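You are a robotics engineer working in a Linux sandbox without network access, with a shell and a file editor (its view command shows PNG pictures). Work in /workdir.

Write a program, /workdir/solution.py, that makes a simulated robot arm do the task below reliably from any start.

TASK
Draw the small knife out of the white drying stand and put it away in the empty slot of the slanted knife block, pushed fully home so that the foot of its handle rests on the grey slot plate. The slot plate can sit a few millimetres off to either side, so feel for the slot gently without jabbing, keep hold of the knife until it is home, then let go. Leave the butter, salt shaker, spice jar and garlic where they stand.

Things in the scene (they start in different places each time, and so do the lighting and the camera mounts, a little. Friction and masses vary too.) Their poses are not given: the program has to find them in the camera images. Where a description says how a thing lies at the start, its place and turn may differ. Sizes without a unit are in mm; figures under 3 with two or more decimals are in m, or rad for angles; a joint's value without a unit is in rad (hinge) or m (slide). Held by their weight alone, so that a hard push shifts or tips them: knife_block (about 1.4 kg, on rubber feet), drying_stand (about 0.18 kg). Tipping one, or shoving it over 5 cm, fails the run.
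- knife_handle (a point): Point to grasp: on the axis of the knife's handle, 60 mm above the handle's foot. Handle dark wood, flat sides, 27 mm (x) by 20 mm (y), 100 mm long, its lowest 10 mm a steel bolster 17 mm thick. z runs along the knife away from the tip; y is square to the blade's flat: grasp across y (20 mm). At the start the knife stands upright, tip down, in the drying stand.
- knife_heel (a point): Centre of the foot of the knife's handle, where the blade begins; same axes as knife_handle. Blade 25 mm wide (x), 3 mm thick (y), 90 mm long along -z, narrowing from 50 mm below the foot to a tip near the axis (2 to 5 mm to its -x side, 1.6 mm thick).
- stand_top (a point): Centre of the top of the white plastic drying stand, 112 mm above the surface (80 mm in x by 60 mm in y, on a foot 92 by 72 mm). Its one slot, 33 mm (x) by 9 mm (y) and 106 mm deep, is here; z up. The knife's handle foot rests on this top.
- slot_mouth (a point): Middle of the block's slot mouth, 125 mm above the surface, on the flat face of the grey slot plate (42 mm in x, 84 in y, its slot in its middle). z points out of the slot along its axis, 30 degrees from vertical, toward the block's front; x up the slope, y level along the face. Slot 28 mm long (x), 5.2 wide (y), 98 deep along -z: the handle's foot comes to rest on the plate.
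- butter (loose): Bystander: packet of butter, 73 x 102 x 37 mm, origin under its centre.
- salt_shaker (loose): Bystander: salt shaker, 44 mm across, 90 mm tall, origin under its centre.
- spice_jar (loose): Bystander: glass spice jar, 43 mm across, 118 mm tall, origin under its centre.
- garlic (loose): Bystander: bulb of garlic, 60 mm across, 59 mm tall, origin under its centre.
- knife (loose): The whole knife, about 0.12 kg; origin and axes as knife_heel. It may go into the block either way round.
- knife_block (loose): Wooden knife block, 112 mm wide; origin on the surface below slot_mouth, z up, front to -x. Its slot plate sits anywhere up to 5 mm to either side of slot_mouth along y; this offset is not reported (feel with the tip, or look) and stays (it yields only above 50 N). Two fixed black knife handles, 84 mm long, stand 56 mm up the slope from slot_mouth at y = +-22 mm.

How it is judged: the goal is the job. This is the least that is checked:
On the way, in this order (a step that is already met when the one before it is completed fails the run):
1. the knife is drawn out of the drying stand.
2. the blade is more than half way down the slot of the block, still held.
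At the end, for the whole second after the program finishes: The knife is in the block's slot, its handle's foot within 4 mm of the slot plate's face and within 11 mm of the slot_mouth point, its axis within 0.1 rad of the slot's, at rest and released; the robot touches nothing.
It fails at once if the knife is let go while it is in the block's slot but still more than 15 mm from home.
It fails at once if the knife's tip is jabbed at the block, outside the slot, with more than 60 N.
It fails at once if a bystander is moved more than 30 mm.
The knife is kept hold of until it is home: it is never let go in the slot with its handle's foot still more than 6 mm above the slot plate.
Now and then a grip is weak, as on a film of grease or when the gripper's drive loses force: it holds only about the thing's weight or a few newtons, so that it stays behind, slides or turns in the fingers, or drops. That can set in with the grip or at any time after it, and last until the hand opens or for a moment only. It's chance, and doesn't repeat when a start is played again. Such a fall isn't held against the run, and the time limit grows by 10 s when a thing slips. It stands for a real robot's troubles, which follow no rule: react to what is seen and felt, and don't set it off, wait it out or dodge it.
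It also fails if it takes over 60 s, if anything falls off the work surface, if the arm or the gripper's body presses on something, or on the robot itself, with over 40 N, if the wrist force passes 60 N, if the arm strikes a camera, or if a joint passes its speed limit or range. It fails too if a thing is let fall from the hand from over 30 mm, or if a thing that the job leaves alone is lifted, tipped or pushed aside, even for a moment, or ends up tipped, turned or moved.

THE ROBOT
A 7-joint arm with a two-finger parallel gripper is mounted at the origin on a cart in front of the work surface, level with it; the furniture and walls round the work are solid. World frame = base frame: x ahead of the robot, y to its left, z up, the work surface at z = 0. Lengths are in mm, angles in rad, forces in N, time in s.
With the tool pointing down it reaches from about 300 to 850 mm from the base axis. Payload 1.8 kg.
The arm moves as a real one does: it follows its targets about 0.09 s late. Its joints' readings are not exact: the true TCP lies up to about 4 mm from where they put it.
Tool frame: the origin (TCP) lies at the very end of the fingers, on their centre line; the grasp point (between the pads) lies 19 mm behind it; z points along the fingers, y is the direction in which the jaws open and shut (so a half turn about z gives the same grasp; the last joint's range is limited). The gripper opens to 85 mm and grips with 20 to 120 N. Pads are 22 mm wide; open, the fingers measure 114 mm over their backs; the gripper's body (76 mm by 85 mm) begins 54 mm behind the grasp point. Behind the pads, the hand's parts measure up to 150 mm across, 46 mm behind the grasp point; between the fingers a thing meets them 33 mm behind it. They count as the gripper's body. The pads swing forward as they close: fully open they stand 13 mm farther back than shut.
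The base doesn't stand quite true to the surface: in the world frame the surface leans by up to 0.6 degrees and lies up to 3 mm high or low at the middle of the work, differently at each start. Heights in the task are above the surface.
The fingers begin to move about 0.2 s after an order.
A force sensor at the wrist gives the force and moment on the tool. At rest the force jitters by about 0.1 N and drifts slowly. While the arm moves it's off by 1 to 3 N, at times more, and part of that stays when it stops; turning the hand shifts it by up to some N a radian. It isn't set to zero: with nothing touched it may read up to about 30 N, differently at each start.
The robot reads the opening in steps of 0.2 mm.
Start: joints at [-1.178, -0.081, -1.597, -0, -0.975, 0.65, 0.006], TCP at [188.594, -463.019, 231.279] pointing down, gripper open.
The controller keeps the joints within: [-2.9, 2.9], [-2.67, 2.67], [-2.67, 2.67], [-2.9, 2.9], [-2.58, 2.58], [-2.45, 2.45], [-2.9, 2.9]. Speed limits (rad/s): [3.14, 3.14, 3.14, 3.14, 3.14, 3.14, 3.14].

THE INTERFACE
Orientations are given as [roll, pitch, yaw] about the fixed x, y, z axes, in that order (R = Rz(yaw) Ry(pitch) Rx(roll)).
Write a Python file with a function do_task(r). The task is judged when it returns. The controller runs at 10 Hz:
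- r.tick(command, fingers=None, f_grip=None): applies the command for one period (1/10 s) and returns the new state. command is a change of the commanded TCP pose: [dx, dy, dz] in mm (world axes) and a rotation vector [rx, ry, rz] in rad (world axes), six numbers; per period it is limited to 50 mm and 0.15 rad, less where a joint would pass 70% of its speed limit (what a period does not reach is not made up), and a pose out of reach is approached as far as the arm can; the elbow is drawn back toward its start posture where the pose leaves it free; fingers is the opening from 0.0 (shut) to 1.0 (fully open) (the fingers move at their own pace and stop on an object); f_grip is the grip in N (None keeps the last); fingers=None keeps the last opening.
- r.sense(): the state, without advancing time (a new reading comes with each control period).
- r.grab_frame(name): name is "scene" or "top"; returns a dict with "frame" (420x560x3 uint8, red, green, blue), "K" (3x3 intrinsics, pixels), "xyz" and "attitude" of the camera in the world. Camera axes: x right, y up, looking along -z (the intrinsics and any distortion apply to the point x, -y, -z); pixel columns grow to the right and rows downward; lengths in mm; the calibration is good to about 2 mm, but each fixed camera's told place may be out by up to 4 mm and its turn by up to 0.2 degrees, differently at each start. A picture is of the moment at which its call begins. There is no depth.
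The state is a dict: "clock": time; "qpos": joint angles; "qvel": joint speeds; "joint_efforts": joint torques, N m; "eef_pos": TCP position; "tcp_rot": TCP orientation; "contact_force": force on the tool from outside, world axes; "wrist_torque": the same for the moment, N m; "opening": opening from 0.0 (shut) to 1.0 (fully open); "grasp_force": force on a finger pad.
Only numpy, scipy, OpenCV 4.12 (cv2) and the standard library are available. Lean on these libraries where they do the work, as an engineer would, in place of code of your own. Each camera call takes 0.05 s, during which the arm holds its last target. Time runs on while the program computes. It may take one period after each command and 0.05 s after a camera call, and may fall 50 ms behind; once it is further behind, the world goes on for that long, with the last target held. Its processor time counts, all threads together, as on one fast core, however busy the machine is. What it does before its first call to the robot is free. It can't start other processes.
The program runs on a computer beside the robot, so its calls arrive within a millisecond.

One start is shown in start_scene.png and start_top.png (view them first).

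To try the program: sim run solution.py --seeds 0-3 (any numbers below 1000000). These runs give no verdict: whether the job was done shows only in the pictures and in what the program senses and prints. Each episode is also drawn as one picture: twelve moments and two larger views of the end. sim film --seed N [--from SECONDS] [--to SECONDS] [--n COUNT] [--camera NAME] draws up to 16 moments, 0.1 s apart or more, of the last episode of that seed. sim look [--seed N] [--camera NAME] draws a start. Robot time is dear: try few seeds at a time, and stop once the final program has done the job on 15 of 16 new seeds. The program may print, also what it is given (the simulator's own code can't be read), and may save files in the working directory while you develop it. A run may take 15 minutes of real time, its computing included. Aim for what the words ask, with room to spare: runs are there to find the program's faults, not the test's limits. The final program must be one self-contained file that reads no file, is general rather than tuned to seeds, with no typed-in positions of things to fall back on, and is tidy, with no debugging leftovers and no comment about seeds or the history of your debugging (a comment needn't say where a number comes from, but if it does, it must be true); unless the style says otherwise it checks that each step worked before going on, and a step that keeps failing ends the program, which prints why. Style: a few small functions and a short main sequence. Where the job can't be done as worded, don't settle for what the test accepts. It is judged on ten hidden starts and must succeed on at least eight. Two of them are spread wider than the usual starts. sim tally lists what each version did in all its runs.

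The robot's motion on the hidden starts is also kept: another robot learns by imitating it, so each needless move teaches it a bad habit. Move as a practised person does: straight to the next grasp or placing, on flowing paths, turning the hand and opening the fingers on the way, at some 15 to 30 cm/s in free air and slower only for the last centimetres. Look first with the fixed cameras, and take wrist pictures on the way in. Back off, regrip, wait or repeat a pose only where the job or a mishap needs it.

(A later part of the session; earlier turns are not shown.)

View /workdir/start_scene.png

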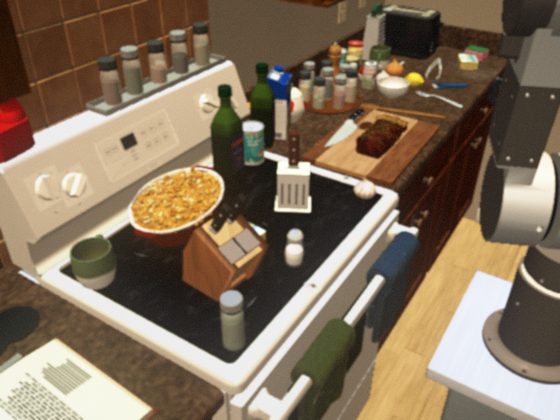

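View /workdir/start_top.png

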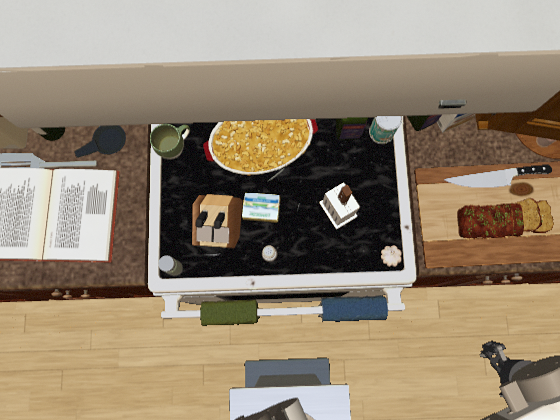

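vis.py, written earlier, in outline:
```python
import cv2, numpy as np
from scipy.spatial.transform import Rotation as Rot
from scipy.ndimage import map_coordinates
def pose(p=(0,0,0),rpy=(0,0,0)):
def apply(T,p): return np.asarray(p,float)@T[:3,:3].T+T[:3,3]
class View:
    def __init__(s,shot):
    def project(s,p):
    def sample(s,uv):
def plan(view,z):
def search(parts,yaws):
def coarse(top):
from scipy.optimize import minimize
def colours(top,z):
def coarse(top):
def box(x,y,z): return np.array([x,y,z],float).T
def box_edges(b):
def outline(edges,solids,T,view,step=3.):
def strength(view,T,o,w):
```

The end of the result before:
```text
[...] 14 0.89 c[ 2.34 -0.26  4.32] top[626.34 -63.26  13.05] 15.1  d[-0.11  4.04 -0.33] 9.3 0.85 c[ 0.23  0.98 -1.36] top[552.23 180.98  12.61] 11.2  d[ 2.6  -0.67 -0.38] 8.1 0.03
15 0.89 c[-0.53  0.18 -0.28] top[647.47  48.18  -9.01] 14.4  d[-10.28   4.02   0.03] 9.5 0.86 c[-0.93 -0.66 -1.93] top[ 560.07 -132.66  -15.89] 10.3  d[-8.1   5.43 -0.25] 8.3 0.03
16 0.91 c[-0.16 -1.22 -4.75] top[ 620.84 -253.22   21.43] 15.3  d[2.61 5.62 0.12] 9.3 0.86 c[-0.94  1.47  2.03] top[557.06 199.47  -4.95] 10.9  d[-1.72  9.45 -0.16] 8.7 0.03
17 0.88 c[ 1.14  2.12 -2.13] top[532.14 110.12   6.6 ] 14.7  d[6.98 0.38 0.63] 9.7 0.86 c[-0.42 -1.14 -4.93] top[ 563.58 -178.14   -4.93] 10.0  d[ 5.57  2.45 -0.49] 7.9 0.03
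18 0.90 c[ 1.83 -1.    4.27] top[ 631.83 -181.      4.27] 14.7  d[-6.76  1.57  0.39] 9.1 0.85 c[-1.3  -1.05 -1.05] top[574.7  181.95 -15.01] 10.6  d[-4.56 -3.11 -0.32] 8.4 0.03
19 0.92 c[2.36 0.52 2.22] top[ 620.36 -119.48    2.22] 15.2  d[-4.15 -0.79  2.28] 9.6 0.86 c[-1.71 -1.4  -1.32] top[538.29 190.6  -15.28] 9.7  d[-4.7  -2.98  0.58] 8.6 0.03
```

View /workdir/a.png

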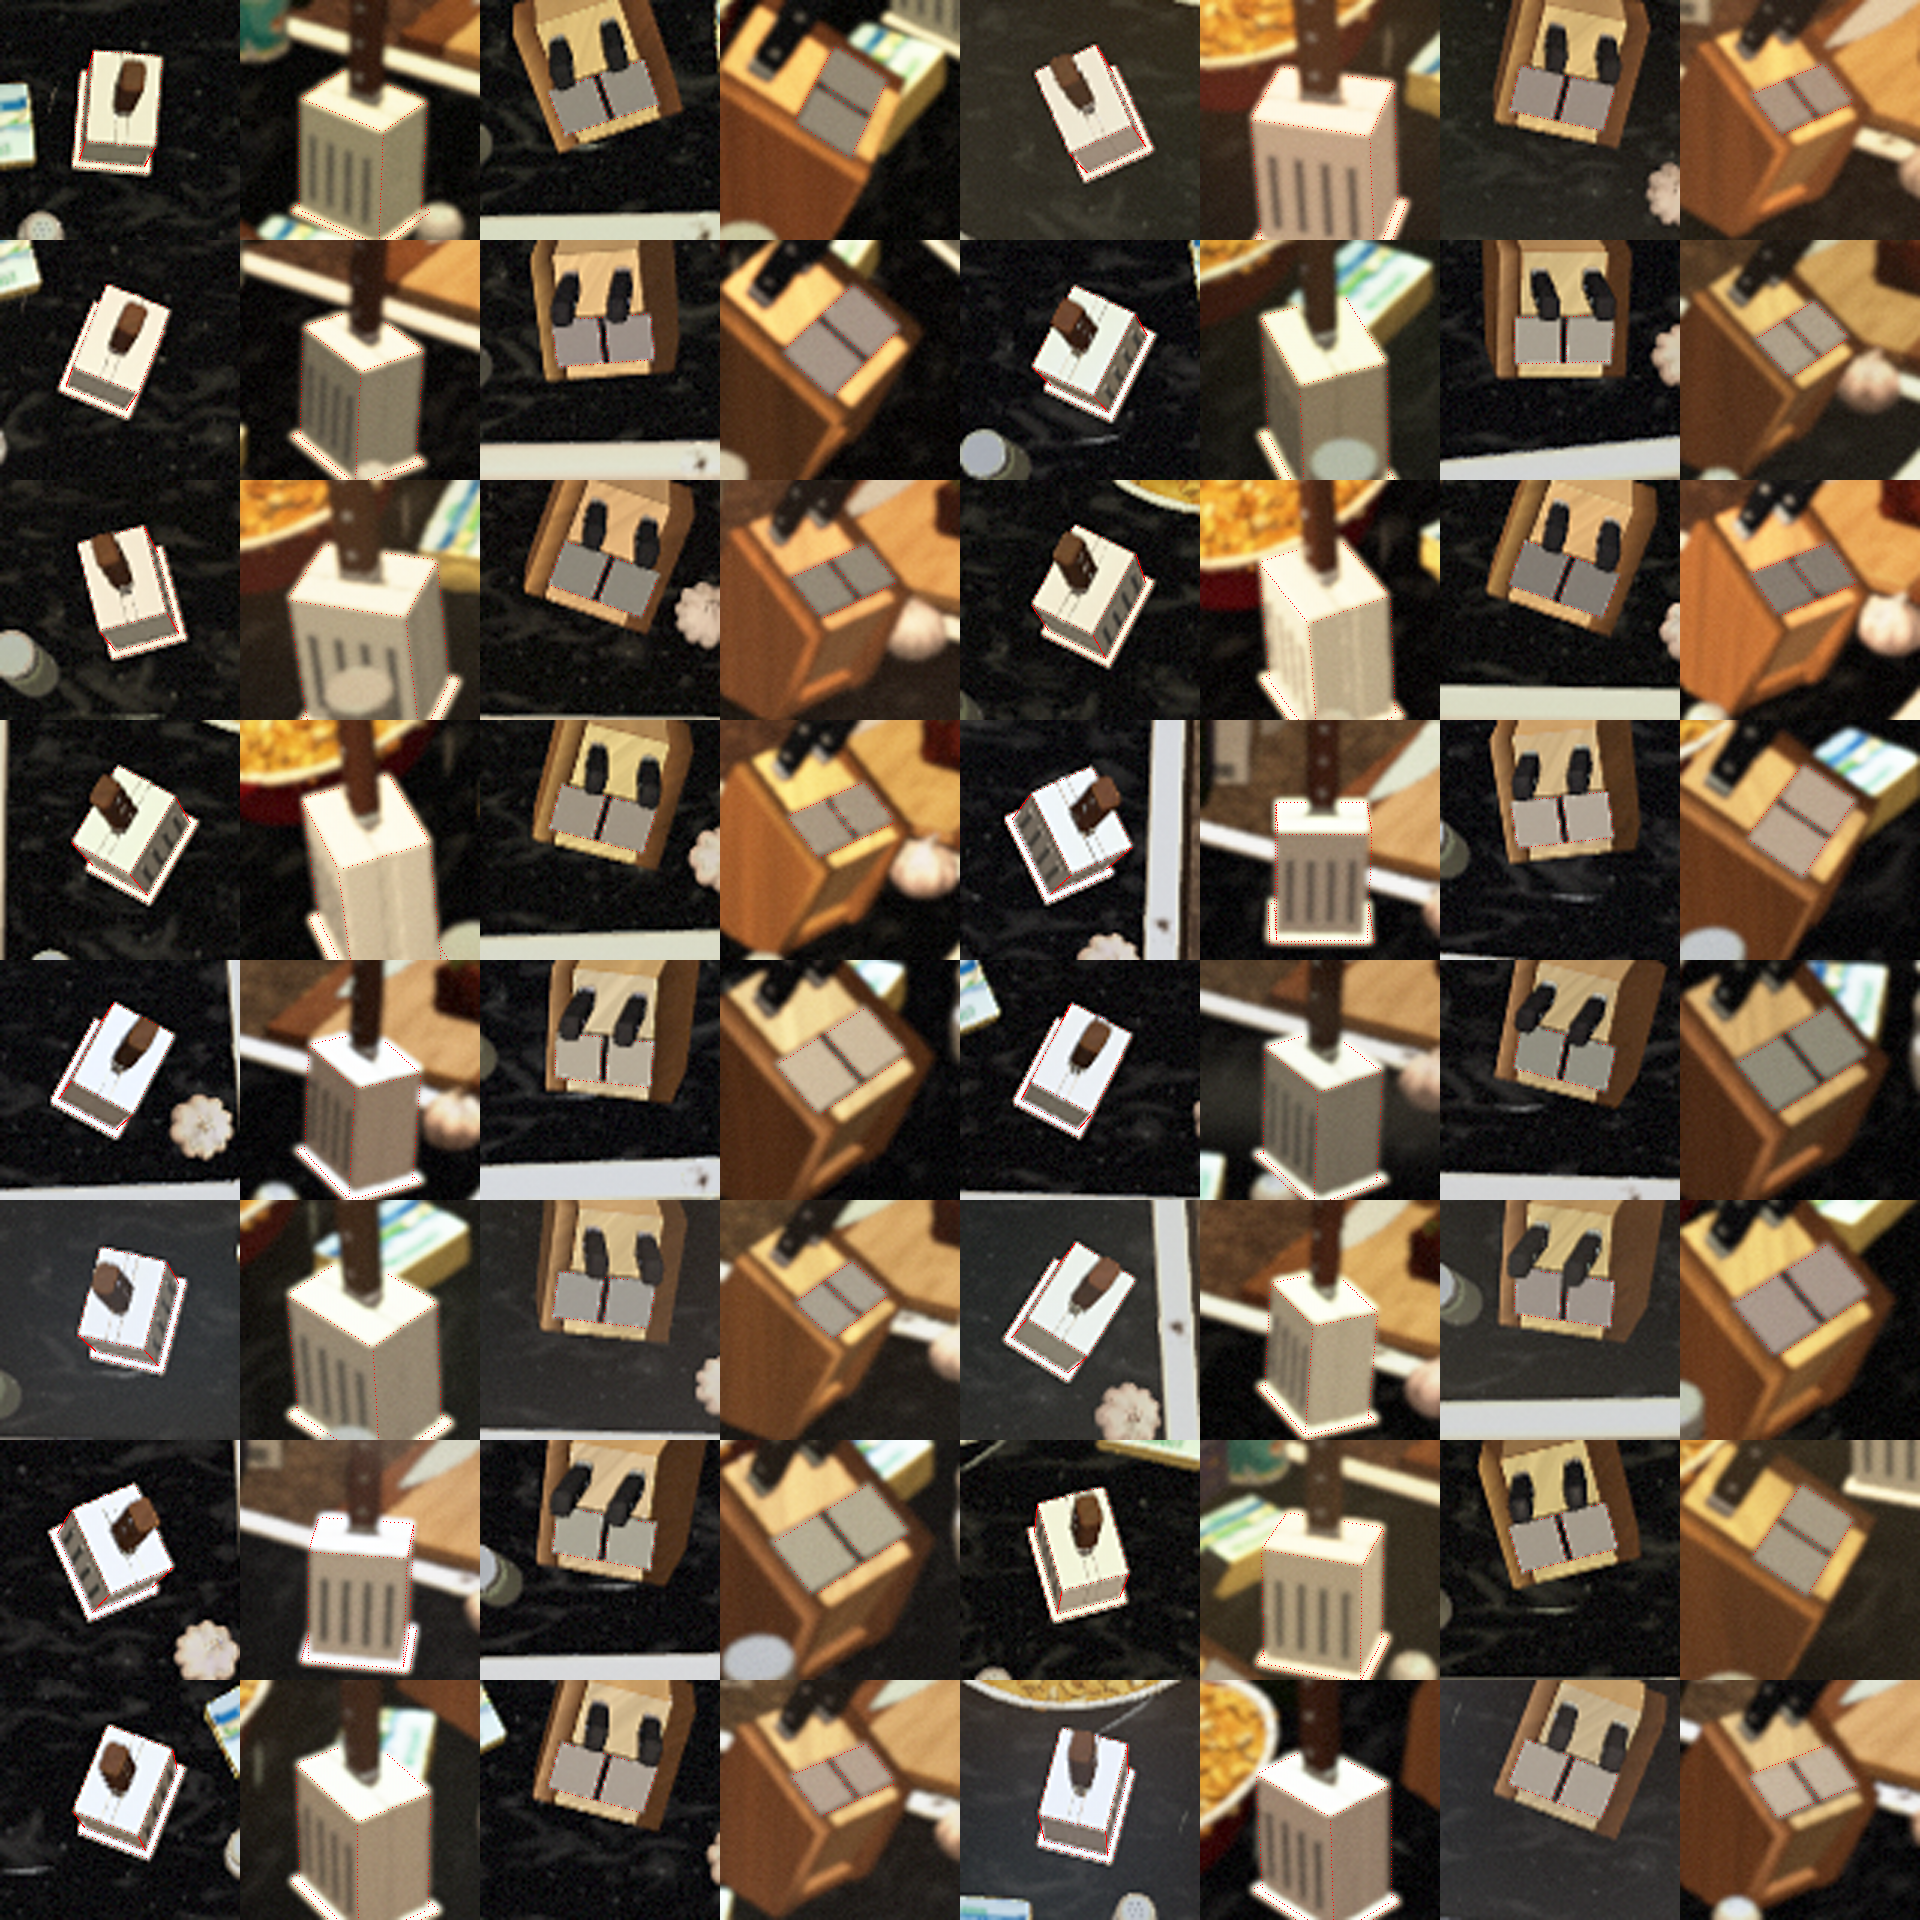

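```bash
cd /workdir; cp vis.py e1.py; cat >> e1.py <<'E'
import pickle,os
from scipy.interpolate import BSpline
np.set_printoptions(precision=2,suppress=True,linewidth=200)
FLIP=pose(rpy=(np.pi,0,0))
def fuse(views,pts,z):
    A=np.diag([0,0,1/2.5**2]); b=A@[0,0,z]
    for v,p in zip(views,pts):
        d=p-v.eye; d/=np.linalg.norm(d); W=(np.eye(3)-np.outer(d,d))/3.5**2; A=A+W; b=b+W@p
    return np.linalg.solve(A,b)
class Arm:
    def __init__(s,r):
        s.r=r; s.s=r.sense(); s.cmd=s.T(); s.log=[]; s.pics=[]
    def T(s): return pose(s.s['eef_pos'],s.s['tcp_rot'])
    def step(s,T,**k):
        s.s=s.r.tick(np.r_[T[:3,3]-s.cmd[:3,3],Rot.from_matrix(T[:3,:3]@s.cmd[:3,:3].T).as_rotvec()],**k); s.cmd=T.copy(); s.log.append((T.copy(),s.s,s.tag))
    def go(s,T,via=(),v=250,**k):
        P=np.array([s.cmd[:3,3],*via,T[:3,3]]); d=min(2,len(P)-1)
        c=BSpline(np.r_[[0]*d,np.linspace(0,1,len(P)-d+1),[1]*d],P,d)(np.linspace(0,1,200))
        L=np.r_[0,np.cumsum(np.linalg.norm(np.diff(c,axis=0),axis=1))]
        n=int(L[-1]/v*10*1.5)+3; R0=s.cmd[:3,:3].copy(); w=Rot.from_matrix(T[:3,:3]@R0.T).as_rotvec()
        for i in range(1,n+1):
            u=i/n;u=u*u*(3-2*u); X=np.eye(4); X[:3,3]=[np.interp(u*L[-1],L,c[:,j]) for j in range(3)]; X[:3,:3]=Rot.from_rotvec(w*u).as_matrix()@R0
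            s.step(X,**k)
    def wait(s,n,**k):
        for _ in range(n): s.step(s.cmd,**k)
    def snap(s,name): s.pics.append((name,s.s,{n:s.r.grab_frame(n) for n in ('top','scene')}))
def do_task(r):
    a=Arm(r); a.snap('start'); top,sc=[View(a.pics[0][2][n]) for n in ('top','scene')]
    st,bl=coarse(top); res=[]
    ps=lambda x:pose((x[0],x[1],112),(0,0,x[2]/50)); pb=lambda x:pose((x[0],x[1],125),(0,-SLANT,x[2]/50))
    for c,pl,E,S in ((st,ps,STAND_E,STAND+[HANDLE]),(bl,pb,PLATE_E,BLACK)):
        x=fit([top],E,S,pl,[*c[1],c[2]*50],[3,3,5])[0]; y=fit([sc],E,S,pl,x,[4,4,2])[0]
        T=pl(x); T[:3,3]=fuse([top,sc],[pl(x)[:3,3],pl(y)[:3,3]],T[2,3]); res.append((T,pl(x),pl(y)))
    S,B=res[0][0],res[1][0]
    a.tag='reach'; a.s=r.sense(); a.cmd=a.T()
    up=lambda T,z:T@pose((0,0,z))@FLIP
    a.go(up(S,115),[a.cmd[:3,3]+[60,40,100],apply(S,(0,0,210))],fingers=.6); a.wait(3); a.snap('above')
    a.tag='down'; a.go(up(S,55),v=150); a.wait(3); a.snap('around')
    a.tag='close'; a.wait(10,fingers=0,f_grip=60); a.snap('closed')
    a.tag='lift'; a.go(up(S,170),v=200); a.wait(3); a.snap('lifted')
    side=np.sign(apply(np.linalg.inv(B),S[:3,3])[1])
    a.tag='carry'; a.go(up(B,145+20),[apply(B,(0,side*90,145+60)),apply(B,(0,0,145+60))]); a.wait(5); a.snap('hover')
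    B2=B@pose((0,14,0)); a.tag='side'; a.go(up(B2,145+10)); a.wait(5); a.snap('side'); f0=a.s['contact_force']
    a.tag='touch'
    for i in range(50):
        a.step(a.cmd@pose((0,0,.5)))
        if (a.s['contact_force']-f0)@B[:3,2]>4: break
    a.wait(4); a.snap('touch'); a.tag='slide'
    for i in range(30):
        f=(a.s['contact_force']-f0)@B[:3,2]
        a.step(a.cmd@pose((0,.8,np.clip((4-f)*.05,-.5,.5))))
        if f<.7: break
    a.wait(4); a.snap('end')
    os.makedirs('e1',exist_ok=True); pickle.dump((res,a.log,a.pics),open('e1/%d.pkl'%int(S[1,3]),'wb'))
E
sim run e1.py --seeds 2-3; cat > l.py <<'E'
from vis import *
import pickle,sys
np.set_printoptions(precision=2,suppress=True,linewidth=200)
res,log,pics=pickle.load(open(sys.argv[1],'rb'))
f0=log[0][1]['contact_force'];m0=log[0][1]['wrist_torque']
for T,s,tag in log:
    M=pose(s['eef_pos'],s['tcp_rot']);R=M[:3,:3]
    print('%.1f'%s['clock'],tag,T[:3,3],'err',(M[:3,3]-T[:3,3])@R,Rot.from_matrix(T[:3,:3].T@R).as_rotvec()*1000,'F',(s['contact_force']-f0)@R,(s['wrist_torque']-m0)@R,'%.1f %.1f'%(s['opening']*85,s['grasp_force']))
print(s['qpos'])
E
ls e1 pics; python3 l.py e1/$(ls e1|head -1)
```

```text
seed 2: ran (21.82 s, 0.42 s of it while the program computed)
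  peaks (forces smoothed over 0.04 s; joint_speed as a share of its limit): {'wrist_N': 8.12, 'joint_speed': 0.22}
seed 3: ran (18.12 s, 0.42 s of it while the program computed)
  peaks (forces smoothed over 0.04 s; joint_speed as a share of its limit): {'wrist_N': 10.99, 'joint_speed': 0.25}
seed 2 drawn, picture: /workdir/pics/film_22_2.png
seed 3 drawn, picture: /workdir/pics/film_22_3.png
2 run
e1:
-126.pkl
223.pkl

pics:
film_22_2.png
film_22_3.png
look_1.png
0.6 reach [ 189.23 -461.05  229.25] err [0.19 0.69 0.9 ] [0.03 0.04 1.58] F [0. 0. 0.] [0. 0. 0.] 84.9 0.0
0.7 reach [ 190.98 -459.87  232.07] err [1.24 2.69 2.85] [-0.09  1.6   5.98] F [0.37 0.25 1.08] [-0.03  0.02  0.  ] 84.9 0.0
0.8 reach [ 193.91 -457.87  236.54] err [2.22 3.9  3.39] [0.   4.15 9.03] F [-0.16 -0.31  1.29] [-0.02 -0.01  0.01] 72.8 0.0
0.9 reach [ 198.07 -454.97  242.44] err [2.97 4.84 2.79] [-0.07  7.28 10.36] F [-0.36 -0.04  1.04] [-0.02 -0.   -0.01] 58.8 0.0
1.0 reach [ 203.51 -451.08  249.47] err [2.95 5.77 2.94] [-0.09  7.77 11.51] F [-0.17  0.05  1.02] [-0.02 -0.    0.  ] 51.1 0.0
1.1 reach [ 210.31 -446.11  257.31] err [3.1  6.88 3.21] [-0.12  8.15 12.22] F [ 0.31 -0.81  1.22] [-0.02  0.   -0.  ] 50.9 0.0
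1.2 reach [ 218.5  -439.98  265.63] err [3.25 8.16 3.38] [-0.17  8.28 12.45] F [0.3  0.38 0.94] [-0.01 -0.01 -0.01] 50.9 0.0
1.3 reach [ 228.08 -432.64  274.08] err [3.42 9.83 3.37] [-0.88  8.33 14.52] F [0.15 0.41 0.32] [-0.03  0.   -0.  ] 50.9 0.0
1.4 reach [ 239.01 -424.11  282.35] err [ 3.55 11.26  3.18] [-1.01  8.35 16.22] F [ 0.35 -0.09  0.63] [-0.02 -0.01 -0.01] 50.9 0.0
1.5 reach [ 251.19 -414.41  290.19] err [ 3.6  12.61  2.82] [-1.02  8.3  17.69] F [0.6  0.86 1.05] [-0.02  0.   -0.  ] 50.9 0.0
1.6 reach [ 264.52 -403.63  297.38] err [ 3.57 13.9   2.28] [-1.01  8.32 18.86] F [-0.03  0.42 -0.04] [-0.03  0.   -0.01] 50.9 0.0
1.7 reach [ 278.86 -391.86  303.8 ] err [ 3.48 15.08  1.55] [-0.99  8.51 19.92] F [ 0.57 -0.3  -0.58] [-0.02 -0.    0.  ] 50.9 0.0
1.8 reach [ 294.06 -379.24  309.36] err [ 3.28 16.12  0.77] [-0.94  8.64 20.85] F [0.32 0.14 0.6 ] [-0.02 -0.   -0.  ] 50.9 0.0
1.9 reach [ 309.98 -365.87  314.03] err [ 2.97 17.   -0.  ] [-0.87  8.7  21.63] F [0.92 0.23 1.34] [-0.01 -0.01 -0.  ] 50.9 0.0
2.0 reach [ 326.47 -351.89  317.81] err [ 2.58 17.71 -0.77] [-0.76  8.79 22.26] F [-0.77 -0.13 -0.08] [-0.01 -0.01  0.  ] 50.9 0.0
2.1 reach [ 343.4  -337.42  320.73] err [ 1.98 18.28 -2.2 ] [-0.51 10.23 22.74] F [0.03 0.86 0.09] [-0.   -0.    0.01] 50.9 0.0
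2.2 reach [ 360.64 -322.57  322.84] err [ 1.2  18.73 -4.86] [-0.18 13.31 23.  ] F [-0.32 -0.31 -0.29] [ 0.01 -0.03 -0.  ] 50.9 0.0
2.3 reach [ 378.07 -307.46  324.18] err [-0.32 19.34 -5.68] [-0.59 11.82 23.37] F [ 0.85 -0.17  0.7 ] [-0.01 -0.02  0.  ] 50.9 0.0
2.4 reach [ 395.57 -292.19  324.83] err [-2.44 19.68 -5.68] [-0.91  7.86 23.4 ] F [-0.27  0.62 -0.79] [-0.   -0.04 -0.  ] 50.9 0.0
2.5 reach [ 413.04 -276.87  324.86] err [-2.82 19.62 -6.19] [-0.67  8.24 23.28] F [-0.37  0.47  0.06] [ 0.01 -0.01  0.01] 50.9 0.0
2.6 reach [ 430.39 -261.62  324.33] err [-3.44 19.45 -6.61] [-0.51  7.98 23.04] F [-0.56  0.21  1.42] [ 0.   -0.02  0.01] 50.9 0.0
2.7 reach [ 447.53 -246.54  323.22] err [-4.01 19.4  -7.  ] [-0.93  7.79 22.81] F [ 0.32 -0.6   0.82] [-0.   -0.01 -0.  ] 50.9 0.0
2.8 reach [ 464.35 -231.76  321.48] err [-4.54 18.99 -7.47] [-0.92  7.63 22.31] F [ 0.04 -0.37  0.7 ] [ 0.01 -0.02  0.  ] 50.9 0.0
2.9 reach [ 480.73 -217.35  319.01] err [-5.01 18.46 -7.98] [-0.95  7.42 21.71] F [-0.57 -0.06  1.07] [ 0.01 -0.01  0.01] 50.9 0.0
3.0 reach [ 496.53 -203.46  315.72] err [-5.4  17.77 -8.56] [-0.98  7.22 20.96] F [0.17 0.08 0.85] [ 0.01 -0.01  0.01] 50.9 0.0
3.1 reach [ 511.62 -190.19  311.53] err [-5.7  16.91 -9.21] [-1.02  7.   20.08] F [-0.89  0.35  0.27] [ 0.02  0.01 -0.  ] 50.9 0.0
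3.2 reach [ 525.83 -177.69  306.31] err [-5.88 15.85 -9.93] [-1.05  6.8  19.05] F [0.48 0.83 0.3 ] [ 0.01 -0.01  0.01] 50.9 0.0
3.3 reach [ 538.96 -166.15  299.98] err [ -5.69  14.56 -10.74] [-1.04  6.95 17.98] F [0.64 0.31 0.16] [ 0.01 -0.02  0.01] 50.9 0.0
3.4 reach [ 550.76 -155.77  292.45] err [ -4.73  13.1  -10.86] [-1.21  6.88 17.1 ] F [-0.14 -0.16  0.14] [0.01 0.01 0.01] 50.9 0.0
3.5 reach [ 560.95 -146.81  283.72] err [ -5.02  11.67 -10.38] [-2.17  2.92 16.28] F [-0.64 -0.43  0.24] [ 0.02 -0.01  0.01] 50.9 0.0
3.6 reach [ 569.24 -139.52  273.98] err [ -3.61   9.62 -10.53] [-1.9   4.29 16.63] F [0.22 0.   0.8 ] [0.02 0.01 0.01] 50.9 0.0
3.7 reach [ 575.4  -134.1   263.68] err [ -2.23   7.35 -11.24] [-1.53  5.61 14.49] F [ 0.22 -0.31  0.7 ] [ 0.04 -0.01  0.01] 50.9 0.0
3.8 reach [ 579.47 -130.52  253.54] err [  1.18   4.77 -14.18] [ 0.07 12.76 12.57] F [ 1.07 -1.04 -0.42] [0.03 0.03 0.  ] 50.9 0.0
3.9 reach [ 581.82 -128.45  244.36] err [  1.79   3.12 -13.37] [ 0.14 12.88 10.61] F [ 0.44 -1.13 -0.04] [0.02 0.01 0.01] 50.9 0.0
4.0 reach [ 582.95 -127.46  236.74] err [ 0.61  2.43 -9.91] [-0.87  8.21  8.77] F [ 0.68 -0.13  0.91] [ 0.02 -0.01  0.01] 50.9 0.0
4.1 reach [ 583.38 -127.09  231.06] err [ 0.63  2.17 -7.8 ] [-1.61  7.71  6.81] F [0.46 0.06 0.59] [0.01 0.01 0.01] 50.9 0.0
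4.2 reach [ 583.48 -127.    227.54] err [ 0.69  1.89 -6.08] [-1.59  7.84  4.57] F [ 0.58 -0.33  0.52] [0.01 0.01 0.01] 50.9 0.0
4.3 reach [ 583.49 -126.99  226.34] err [ 0.61  1.83 -4.17] [-1.64  7.71  2.17] F [-0.16  0.01  0.83] [ 0.01 -0.01  0.01] 50.9 0.0
4.4 reach [ 583.49 -126.99  226.34] err [ 0.69  1.76 -3.29] [-1.59  8.06  0.66] F [-0.42  0.36  0.41] [-0.   -0.02  0.02] 50.9 0.0
4.5 reach [ 583.49 -126.99  226.34] err [ 0.92  1.67 -3.5 ] [-1.48  8.78  0.38] F [-0.47  0.33  0.16] [ 0.   -0.    0.01] 50.9 0.0
4.6 reach [ 583.49 -126.99  226.34] err [ 0.8   1.64 -3.33] [-1.52  8.43  0.27] F [-0.34  0.29  0.21] [ 0.01 -0.01  0.02] 50.9 0.0
4.8 down [ 583.49 -126.99  224.28] err [ 0.99  1.57 -5.24] [-1.45  9.09  0.19] F [-0.63 -0.18 -0.23] [ 0.01 -0.01  0.01] 50.9 0.0
4.9 down [ 583.49 -126.99  218.76] err [ 1.29  1.51 -8.06] [-1.33  9.74  0.14] F [-0.11  0.11  0.43] [ 0.01 -0.01  0.02] 50.9 0.0
5.0 down [ 583.49 -126.99  210.78] err [ 1.07  1.55 -9.67] [-1.47  8.96  0.1 ] F [ 0.47 -0.17  0.45] [0.   0.   0.02] 50.9 0.0
5.1 down [ 583.49 -126.99  201.32] err [  0.65   1.63 -10.24] [-1.71  7.64  0.06] F [0.47 0.07 0.48] [ 0.   -0.01  0.01] 50.9 0.0
5.2 down [ 583.49 -126.99  191.36] err [  0.47   1.66 -10.35] [-1.81  7.08  0.  ] F [0.15 0.51 0.64] [ 0.01 -0.01  0.01] 50.9 0.0
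5.3 down [ 583.49 -126.99  181.89] err [ 0.37  1.67 -9.86] [-1.85  6.81 -0.05] F [0.67 0.35 0.05] [ 0.   -0.01  0.02] 50.9 0.0
5.4 down [ 583.49 -126.99  173.91] err [ 0.29  1.68 -8.64] [-1.87  6.6  -0.11] F [-0.02 -0.17  0.52] [ 0.   -0.01  0.02] 50.9 0.0
5.5 down [ 583.49 -126.99  168.39] err [ 0.21  1.68 -6.67] [-1.89  6.45 -0.15] F [-0.05 -0.18  1.22] [ 0.01 -0.01  0.01] 50.9 0.0
5.6 down [ 583.49 -126.99  166.34] err [ 0.15  1.68 -3.96] [-1.89  6.34 -0.18] F [ 0.29 -0.06  1.19] [ 0.   -0.    0.01] 50.9 0.0
5.7 down [ 583.49 -126.99  166.34] err [ 0.38  1.64 -2.69] [-1.78  7.06 -0.19] F [ 0.12 -0.29  0.42] [ 0.01 -0.01  0.01] 50.9 0.0
5.8 down [ 583.49 -126.99  166.34] err [ 0.86  1.56 -3.13] [-1.56  8.42 -0.21] F [ 0.59 -0.15  0.04] [0.   0.01 0.01] 50.9 0.0
5.9 down [ 583.49 -126.99  166.34] err [ 0.56  1.61 -2.75] [-1.68  7.57 -0.18] F [-0.09 -0.    0.95] [ 0.01 -0.02 -0.  ] 50.9 0.0
6.1 close [ 583.49 -126.99  166.34] err [ 0.6  1.6 -2.8] [-1.67  7.68 -0.18] F [-0.12 -0.29  0.57] [ 0.01 -0.01  0.  ] 50.9 0.0
6.2 close [ 583.49 -126.99  166.34] err [ 0.79  1.56 -3.03] [-1.58  8.24 -0.21] F [-0.04 -0.17  0.17] [ 0.01 -0.01  0.02] 50.9 0.0
6.3 close [ 583.49 -126.99  166.34] err [ 0.63  1.6  -2.84] [-1.66  7.77 -0.19] F [ 0.11 -0.29  0.51] [ 0.   -0.01  0.01] 37.8 0.0
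6.4 close [ 583.49 -126.99  166.34] err [ 0.96  1.53 -2.99] [-1.48  8.72 -0.21] F [ 0.17 -0.33  0.38] [-0.    0.    0.01] 22.9 0.0
6.5 close [ 583.49 -126.99  166.34] err [ 1.19  1.55 -3.12] [-1.5   9.28 -0.23] F [ 0.19  0.21 -0.36] [-0.03 -0.02  0.01] 19.2 59.0
6.6 close [ 583.49 -126.99  166.34] err [ 1.16  1.53 -3.11] [-1.48  9.27 -0.23] F [ 0.11 -0.14 -0.61] [-0.05  0.04  0.01] 19.2 58.8
6.7 close [ 583.49 -126.99  166.34] err [ 1.16  1.53 -3.11] [-1.46  9.29 -0.21] F [-0.   -0.17 -0.88] [-0.04  0.03  0.  ] 19.2 58.8
6.8 close [ 583.49 -126.99  166.34] err [ 1.16  1.54 -3.11] [-1.42  9.28 -0.17] F [ 0.07 -0.16 -1.07] [-0.    0.03  0.01] 19.2 58.8
6.9 close [ 583.49 -126.99  166.34] err [ 1.17  1.54 -3.11] [-1.41  9.28  0.04] F [ 0.03 -0.27 -0.92] [0.01 0.01 0.01] 19.2 58.8
7.0 close [ 583.49 -126.99  166.34] err [ 1.16  1.54 -3.11] [-1.42  9.28  0.03] F [-0.11 -0.19 -1.01] [-0.01  0.03 -0.  ] 19.2 58.8
7.2 lift [ 583.49 -126.99  169.01] err [ 1.14  1.53 -0.43] [-1.43  9.29  0.02] F [ 0.14 -0.03 -0.93] [-0.01  0.04  0.01] 19.2 58.8
7.3 lift [ 583.49 -126.99  176.36] err [-0.29  1.71  6.84] [-2.07  5.48  0.19] F [0.19 0.01 2.1 ] [0.02 0.06 0.01] 19.2 58.7
7.4 lift [ 583.49 -126.99  187.33] err [-3.04  2.31 13.33] [-3.96 -4.33  0.4 ] F [-0.32  0.13  3.7 ] [-0.01  0.04  0.01] 19.2 58.6
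7.5 lift [ 583.49 -126.99  200.9 ] err [-1.28  1.85 12.27] [-3.01  0.62  0.27] F [ 0.46 -0.53  3.  ] [0.02 0.   0.01] 19.2 58.6
7.6 lift [ 583.49 -126.99  216.02] err [ 0.62  1.6  10.05] [-1.86  6.97  0.48] F [-0.1  -0.08  2.03] [0. 0. 0.] 19.2 58.6
7.7 lift [ 583.49 -126.99  231.66] err [0.63 1.53 9.42] [-1.63  7.8   0.49] F [0.05 0.47 1.82] [ 0.01 -0.01  0.  ] 19.2 58.6
7.8 lift [ 583.49 -126.99  246.78] err [0.68 1.55 8.7 ] [-1.56  8.25  0.61] F [-0.15  0.73  1.15] [0.01 0.   0.01] 19.2 58.6
7.9 lift [ 583.49 -126.99  260.34] err [0.83 1.56 7.21] [-1.48  8.81  0.73] F [-0.3   0.19  1.03] [ 0.   -0.01  0.01] 19.2 58.6
8.0 lift [ 583.49 -126.99  271.31] err [0.92 1.51 5.05] [-1.4   9.12  0.77] F [-0.1   0.45  0.7 ] [0.01 0.01 0.01] 19.2 58.6
8.1 lift [ 583.49 -126.99  278.66] err [0.99 1.56 2.19] [-1.41  9.27  0.88] F [0.24 0.45 0.93] [-0.    0.    0.01] 19.2 58.6
8.2 lift [ 583.49 -126.99  281.34] err [ 1.05  1.54 -1.44] [-1.38  9.36  0.9 ] F [-0.39  0.1   1.49] [ 0.01 -0.01  0.01] 19.2 58.6
8.3 lift [ 583.49 -126.99  281.34] err [ 0.83  1.58 -3.15] [-1.52  8.46  0.91] F [0.1 0.2 1.4] [0.01 0.   0.01] 19.2 58.6
8.4 lift [ 583.49 -126.99  281.34] err [ 0.37  1.65 -2.67] [-1.78  6.88  0.57] F [0.13 0.23 2.18] [ 0.01 -0.01  0.01] 19.2 58.6
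8.5 lift [ 583.49 -126.99  281.34] err [ 0.55  1.62 -3.08] [-1.67  7.64  0.44] F [ 0.05 -0.05  1.82] [0.01 0.   0.01] 19.2 58.6
8.7 carry [ 582.36 -125.57  281.48] err [ 1.88  2.2  -3.01] [-1.8   4.99  2.22] F [0.12 0.   2.52] [0.   0.03 0.01] 19.2 58.6
8.8 carry [ 579.11 -121.47  281.91] err [ 5.97  3.51 -5.35] [-2.23  5.4   5.99] F [1.04 0.29 1.58] [-0.01  0.09  0.01] 19.2 58.5
8.9 carry [ 573.93 -114.94  282.6 ] err [ 7.92  4.72 -4.72] [-3.25  1.89  8.94] F [0.93 0.36 1.93] [-0.    0.04  0.01] 19.2 58.5
9.0 carry [ 567.04 -106.19  283.51] err [ 8.51  5.83 -3.27] [-4.17 -4.37 11.54] F [ 0.59 -0.08  2.27] [-0.01  0.01  0.  ] 19.2 58.5
9.1 carry [558.65 -95.47 284.61] err [10.27  6.93 -3.38] [-4.79 -6.43 14.04] F [1.26 0.18 1.9 ] [-0.03  0.01  0.01] 19.2 58.5
9.2 carry [548.96 -83.   285.89] err [11.69  7.99 -3.49] [-5.26 -8.39 16.27] F [ 0.24 -0.    1.37] [-0.02 -0.02  0.02] 19.2 58.5
9.3 carry [538.19 -69.   287.31] err [12.65  8.86 -3.41] [ -5.22 -10.47  18.07] F [0.06 1.21 1.82] [-0.03 -0.06  0.01] 19.2 58.5
9.4 carry [526.57 -53.7  288.84] err [13.3   9.34 -3.34] [ -4.23 -12.17  18.16] F [-0.83  0.25  1.19] [-0.05 -0.1   0.01] 19.2 58.5
9.5 carry [514.31 -37.32 290.44] err [13.53  9.23 -3.24] [ -1.94 -13.77  19.12] F [0.17 0.85 1.19] [-0.06 -0.14  0.01] 19.2 58.5
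9.6 carry [501.65 -20.08 292.11] err [13.56  9.72 -3.1 ] [ -1.17 -14.85  20.25] F [-0.38  0.62  1.29] [-0.05 -0.17  0.01] 19.2 58.5
9.7 carry [488.83  -2.18 293.78] err [13.47 10.68 -3.04] [ -1.41 -15.22  21.23] F [-0.08  0.64  1.89] [-0.05 -0.21  0.03] 19.2 58.5
9.8 carry [476.09  16.15 295.45] err [13.05 11.48 -2.99] [ -1.42 -15.41  21.92] F [-0.16  0.18  1.53] [-0.06 -0.27  0.01] 19.2 58.5
9.9 carry [463.7   34.74 297.06] err [12.36 12.18 -3.01] [ -1.3  -15.27  22.32] F [-0.39  0.12  1.28] [-0.06 -0.31  0.02] 19.2 58.5
10.0 carry [451.97  53.38 298.57] err [11.4  12.76 -3.14] [ -1.05 -14.87  22.45] F [-1.3  -0.23  2.05] [-0.06 -0.35  0.02] 19.2 58.5
10.1 carry [441.28  71.93 299.94] err [10.13 13.22 -3.44] [ -0.63 -14.2   22.27] F [-1.6   0.01  1.38] [-0.06 -0.39  0.02] 19.2 58.5
10.2 carry [432.21  90.3  301.08] err [ 8.47 13.58 -4.04] [ -0.02 -13.27  21.78] F [-1.08  0.61  1.6 ] [-0.06 -0.44  0.02] 19.2 58.5
10.3 carry [426.12 108.53 301.8 ] err [ 5.9  13.94 -5.32] [  0.82 -12.14  20.83] F [-1.69  1.33  1.15] [-0.04 -0.5   0.02] 19.2 58.5
10.4 carry [425.22 126.16 301.01] err [ 2.24 13.67 -8.4 ] [  2.27 -10.36  19.16] F [-2.89  0.63  1.06] [-0.02 -0.54  0.02] 19.2 58.5
10.5 carry [426.8  141.26 296.77] err [ -0.58  12.61 -11.68] [  1.33 -12.48  17.11] F [-2.2  -0.55  0.67] [ 0.01 -0.57  0.03] 19.2 58.5
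10.6 carry [430.65 151.72 289.05] err [ -1.34   8.54 -14.57] [  2.28 -11.14  14.15] F [-1.65 -0.14  1.46] [ 0.09 -0.54  0.02] 19.2 58.5
10.7 carry [435.35 156.88 280.4 ] err [ -1.06   4.02 -15.83] [ 3.49 -7.14 11.86] F [-1.56 -1.34  1.87] [ 0.1  -0.6   0.02] 19.2 58.5
10.8 carry [439.34 158.78 273.31] err [  0.96   1.96 -13.79] [2.66 0.14 9.95] F [-1.   -1.32  0.95] [ 0.06 -0.52  0.03] 19.2 58.5
10.9 carry [441.93 159.29 268.78] err [ 0.35  1.91 -9.16] [-0.31  1.09  8.09] F [-1.41  0.35  1.7 ] [-0.   -0.56  0.02] 19.2 58.5
11.0 carry [442.84 159.37 267.2 ] err [-0.02  1.52 -5.1 ] [-0.81  3.59  3.91] F [-0.99  0.07  2.13] [ 0.01 -0.56  0.03] 19.2 58.5
11.1 carry [442.84 159.37 267.2 ] err [ 0.71  1.17 -3.39] [-0.32  6.83  0.87] F [-0.89 -0.08  1.91] [-0.   -0.56  0.03] 19.2 58.5
11.2 carry [442.84 159.37 267.2 ] err [ 1.25  1.09 -3.17] [-0.32  7.92  0.17] F [-0.87  0.15  1.22] [-0.01 -0.53  0.03] 19.2 58.5
11.3 carry [442.84 159.37 267.2 ] err [ 0.95  1.15 -2.76] [-0.77  7.16 -0.25] F [-1.68  0.16  1.73] [-0.02 -0.57  0.03] 19.2 58.5
11.4 carry [442.84 159.37 267.2 ] err [ 1.22  1.06 -2.67] [-0.62  7.79 -0.46] F [-1.21  0.07  1.52] [-0.01 -0.55  0.03] 19.2 58.5
11.5 carry [442.84 159.37 267.2 ] err [ 1.18  1.05 -2.52] [-0.68  7.7  -0.6 ] F [-1.45 -0.13  1.76] [-0.01 -0.57  0.02] 19.2 58.5
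11.7 side [443.49 161.6  265.85] err [ 1.39  3.42 -3.8 ] [-1.48  7.86 -0.99] F [-1.57 -0.32  1.09] [ 0.01 -0.57  0.02] 19.2 58.5
11.8 side [444.92 166.5  262.87] err [ 0.93  7.6  -4.97] [-4.69  6.1   2.23] F [-1.93  0.97  1.6 ] [-0.09 -0.59  0.03] 19.2 58.5
11.9 side [446.36 171.4  259.9 ] err [ 1.29  6.84 -4.76] [-3.05  7.06  1.81] F [-0.39 -0.24  1.52] [ 0.01 -0.53  0.02] 19.2 58.5
12.0 side [447.01 173.63 258.54] err [ 0.37  4.16 -2.67] [-2.73  5.42 -0.1 ] F [-1.2  -0.5   1.94] [ 0.06 -0.55  0.04] 19.2 58.5
12.1 side [447.01 173.63 258.54] err [ 0.06  2.08 -1.38] [-2.72  5.01 -0.97] F [-0.68 -0.53  1.68] [ 0.04 -0.54  0.03] 19.2 58.5
12.2 side [447.01 173.63 258.54] err [ 0.43  1.94 -1.61] [-2.59  5.93 -0.62] F [-1.05  0.04  1.22] [ 0.   -0.54  0.03] 19.2 58.5
12.3 side [447.01 173.63 258.54] err [ 0.23  1.98 -1.45] [-2.72  5.63 -0.56] F [-1.16  0.11  1.73] [-0.01 -0.56  0.02] 19.2 58.5
12.4 side [447.01 173.63 258.54] err [ 0.52  1.84 -1.58] [-2.34  6.3  -0.48] F [-0.88  0.19  1.35] [-0.01 -0.55  0.03] 19.2 58.5
12.5 side [447.01 173.63 258.54] err [ 0.47  1.77 -1.5 ] [-2.21  6.34 -0.55] F [-1.26  0.12  1.55] [-0.01 -0.56  0.03] 19.2 58.5
12.7 touch [447.26 173.65 258.11] err [ 1.18  1.48 -2.46] [-1.42  7.62 -0.33] F [-1.2  -0.09  1.31] [-0.01 -0.55  0.03] 19.2 58.5
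12.8 touch [447.51 173.66 257.68] err [ 1.6   1.23 -3.07] [-0.7   8.68 -0.27] F [-1.27 -0.12  1.25] [-0.01 -0.55  0.02] 19.2 58.5
12.9 touch [447.76 173.68 257.25] err [ 1.8   1.1  -3.55] [-0.3   9.27 -0.27] F [-1.04 -0.14  1.59] [-0.   -0.55  0.02] 19.2 58.5
13.0 touch [448.01 173.69 256.81] err [ 2.03  0.9  -3.89] [ 0.07  9.8  -0.41] F [-0.97 -0.13  1.48] [-0.   -0.55  0.02] 19.2 58.5
13.1 touch [448.26 173.71 256.38] err [ 1.64  0.88 -3.75] [-0.38  8.82 -0.85] F [-1.41  0.03  1.45] [-0.01 -0.57  0.03] 19.2 58.5
13.2 touch [448.51 173.72 255.95] err [ 1.65  0.69 -3.81] [-0.31  8.76 -1.2 ] F [-1.07  0.09  1.36] [-0.01 -0.55  0.03] 19.2 58.5
13.3 touch [448.76 173.74 255.51] err [ 1.51  0.64 -3.85] [-0.46  8.34 -1.36] F [-1.33 -0.05  1.26] [ 0.01 -0.57  0.03] 19.2 58.5
13.4 touch [449.01 173.75 255.08] err [ 1.67  1.07 -3.92] [-1.06  8.31 -0.63] F [-1.18  0.05  1.54] [-0.01 -0.56  0.03] 19.2 58.5
13.5 touch [449.26 173.76 254.65] err [ 2.07  1.33 -3.97] [-1.27  8.79  0.2 ] F [-1.06 -0.07  1.66] [-0.   -0.56  0.03] 19.2 58.5
13.6 touch [449.51 173.78 254.21] err [ 2.73  1.37 -4.15] [-0.98  9.93  0.46] F [-1.05 -0.01  1.84] [ 0.   -0.56  0.03] 19.2 58.5
13.7 touch [449.76 173.79 253.78] err [ 2.97  1.52 -4.25] [-1.13 10.18  0.66] F [-1.11 -0.    1.66] [-0.01 -0.57  0.03] 19.2 58.5
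13.8 touch [450.01 173.81 253.35] err [ 3.36  1.5  -4.42] [-0.94 10.84  0.8 ] F [-0.87  0.09  1.22] [-0.   -0.55  0.02] 19.2 58.5
13.9 touch [450.26 173.82 252.91] err [ 3.3   1.57 -4.26] [-1.04 10.89  0.66] F [-0.85 -0.24  1.35] [-0.01 -0.54  0.02] 19.2 58.5
14.0 touch [450.51 173.84 252.48] err [ 2.35  1.96 -3.62] [-2.1   9.25  0.23] F [-0.93 -0.19  1.36] [-0.01 -0.57  0.02] 19.2 58.5
14.1 touch [450.75 173.85 252.05] err [ 2.08  1.97 -3.35] [-2.14  8.94  0.07] F [-1.23 -0.31  1.41] [-0.01 -0.55  0.03] 19.2 58.5
14.2 touch [451.   173.87 251.62] err [ 1.77  1.72 -3.22] [-1.62  8.41  0.14] F [-0.93 -0.3   1.31] [ 0.   -0.56  0.03] 19.2 58.5
14.3 touch [451.25 173.88 251.18] err [ 1.61  1.69 -3.14] [-1.57  8.13  0.14] F [-1.1  -0.04  1.48] [-0.01 -0.56  0.03] 19.2 58.5
14.4 touch [451.5  173.9  250.75] err [ 1.65  1.66 -3.29] [-1.5   8.12  0.21] F [-1.04  0.32 -0.22] [-0.05 -0.61  0.03] 19.2 58.5
14.5 touch [451.75 173.91 250.32] err [ 1.75  1.64 -3.54] [-1.43  8.13  0.34] F [-1.46  0.16 -2.54] [-0.09 -0.69  0.02] 19.2 58.9
14.6 touch [451.75 173.91 250.32] err [ 1.82  1.63 -3.31] [-1.39  8.16  0.42] F [-1.72  0.28 -4.5 ] [-0.12 -0.75  0.02] 19.2 59.2
14.7 touch [451.75 173.91 250.32] err [ 1.82  1.61 -3.23] [-1.34  8.24  0.38] F [-1.96  0.19 -5.27] [-0.16 -0.77  0.02] 19.2 59.3
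14.8 touch [451.75 173.91 250.32] err [ 1.81  1.59 -3.15] [-1.29  8.31  0.33] F [-2.02  0.48 -5.86] [-0.2  -0.77  0.02] 19.2 59.4
14.9 touch [451.75 173.91 250.32] err [ 1.8   1.57 -3.09] [-1.26  8.35  0.29] F [-2.01  0.63 -6.46] [-0.21 -0.77  0.03] 19.2 59.5
15.1 slide [451.7  173.11 250.49] err [ 1.85  0.82 -2.85] [-1.11  8.37 -0.  ] F [-1.86  0.39 -6.71] [-0.15 -0.82  0.02] 19.2 59.5
15.2 slide [451.64 172.3  250.67] err [ 1.96  0.21 -2.55] [-0.44  8.18 -0.1 ] F [-1.95 -0.02 -8.  ] [ 0.01 -0.9   0.02] 19.2 59.8
15.3 slide [451.55 171.49 250.91] err [ 2.1  -0.35 -2.17] [ 0.19  8.06 -0.32] F [-2.17 -0.73 -9.47] [ 0.18 -0.98  0.04] 19.2 60.0
15.4 slide [451.42 170.69 251.22] err [ 2.19 -0.92 -1.65] [ 0.81  7.94 -0.71] F [ -1.99  -0.96 -10.77] [ 0.34 -1.02  0.03] 19.2 60.2
15.5 slide [451.26 169.87 251.58] err [ 2.24 -1.44 -1.27] [ 1.67  8.12 -0.89] F [-2.07 -1.39 -8.83] [ 0.49 -1.07  0.03] 19.2 60.0
15.6 slide [451.15 169.07 251.85] err [ 2.38 -1.77 -1.1 ] [ 2.3   8.63 -1.03] F [-1.86 -1.8  -7.65] [ 0.54 -1.04  0.04] 19.2 59.9
15.7 slide [451.06 168.26 252.08] err [ 2.7  -1.83 -0.98] [ 2.43  9.42 -1.22] F [-1.37 -1.1  -6.03] [ 0.42 -0.93  0.04] 19.2 59.6
15.8 slide [451.02 167.46 252.23] err [ 2.89 -1.8  -0.94] [ 2.51 10.09 -1.3 ] F [-0.97 -1.24 -5.08] [ 0.45 -0.72  0.04] 19.2 59.5
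15.9 slide [451.   166.65 252.35] err [ 2.48 -0.48 -1.12] [ 0.37  9.66 -1.14] F [-0.62 -0.51 -2.03] [ 0.2  -0.46  0.04] 19.2 59.0
16.0 slide [451.06 165.86 252.33] err [ 1.49  0.53 -1.4 ] [-1.29  7.84 -0.71] F [-1.29  0.01 -0.15] [ 0.1  -0.51  0.04] 19.2 58.7
16.1 slide [451.16 165.06 252.23] err [ 0.89  1.06 -1.68] [-2.12  6.66 -0.36] F [-1.43 -0.12  0.71] [ 0.03 -0.55  0.03] 19.2 58.5
16.2 slide [451.29 164.27 252.09] err [ 0.61  1.36 -1.96] [-2.63  5.98 -0.15] F [-0.86  0.02  1.17] [-0.   -0.56  0.03] 19.2 58.4
16.3 slide [451.43 163.47 251.94] err [ 0.91  1.22 -2.28] [-2.12  6.71  0.01] F [-0.87 -0.    1.32] [-0.   -0.56  0.03] 19.2 58.4
16.4 slide [451.43 163.47 251.94] err [ 1.17  1.82 -2.41] [-1.97  7.24  0.35] F [-1.14  0.27  1.  ] [-0.03 -0.55  0.02] 19.2 58.5
16.5 slide [451.43 163.47 251.94] err [ 1.23  1.72 -2.47] [-1.61  7.46  0.25] F [-1.13 -0.05  1.3 ] [ 0.   -0.56  0.02] 19.2 58.5
16.6 slide [451.43 163.47 251.94] err [ 1.21  1.73 -2.44] [-1.63  7.41  0.23] F [-1.16 -0.04  1.32] [-0.01 -0.56  0.03] 19.2 58.5
16.7 slide [451.43 163.47 251.94] err [ 1.23  1.73 -2.46] [-1.61  7.46  0.24] F [-1.17  0.04  1.33] [-0.   -0.55  0.02] 19.2 58.5
[ 0.59 -0.69 -2.12 -0.28 -1.01  0.24  0.56]
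```

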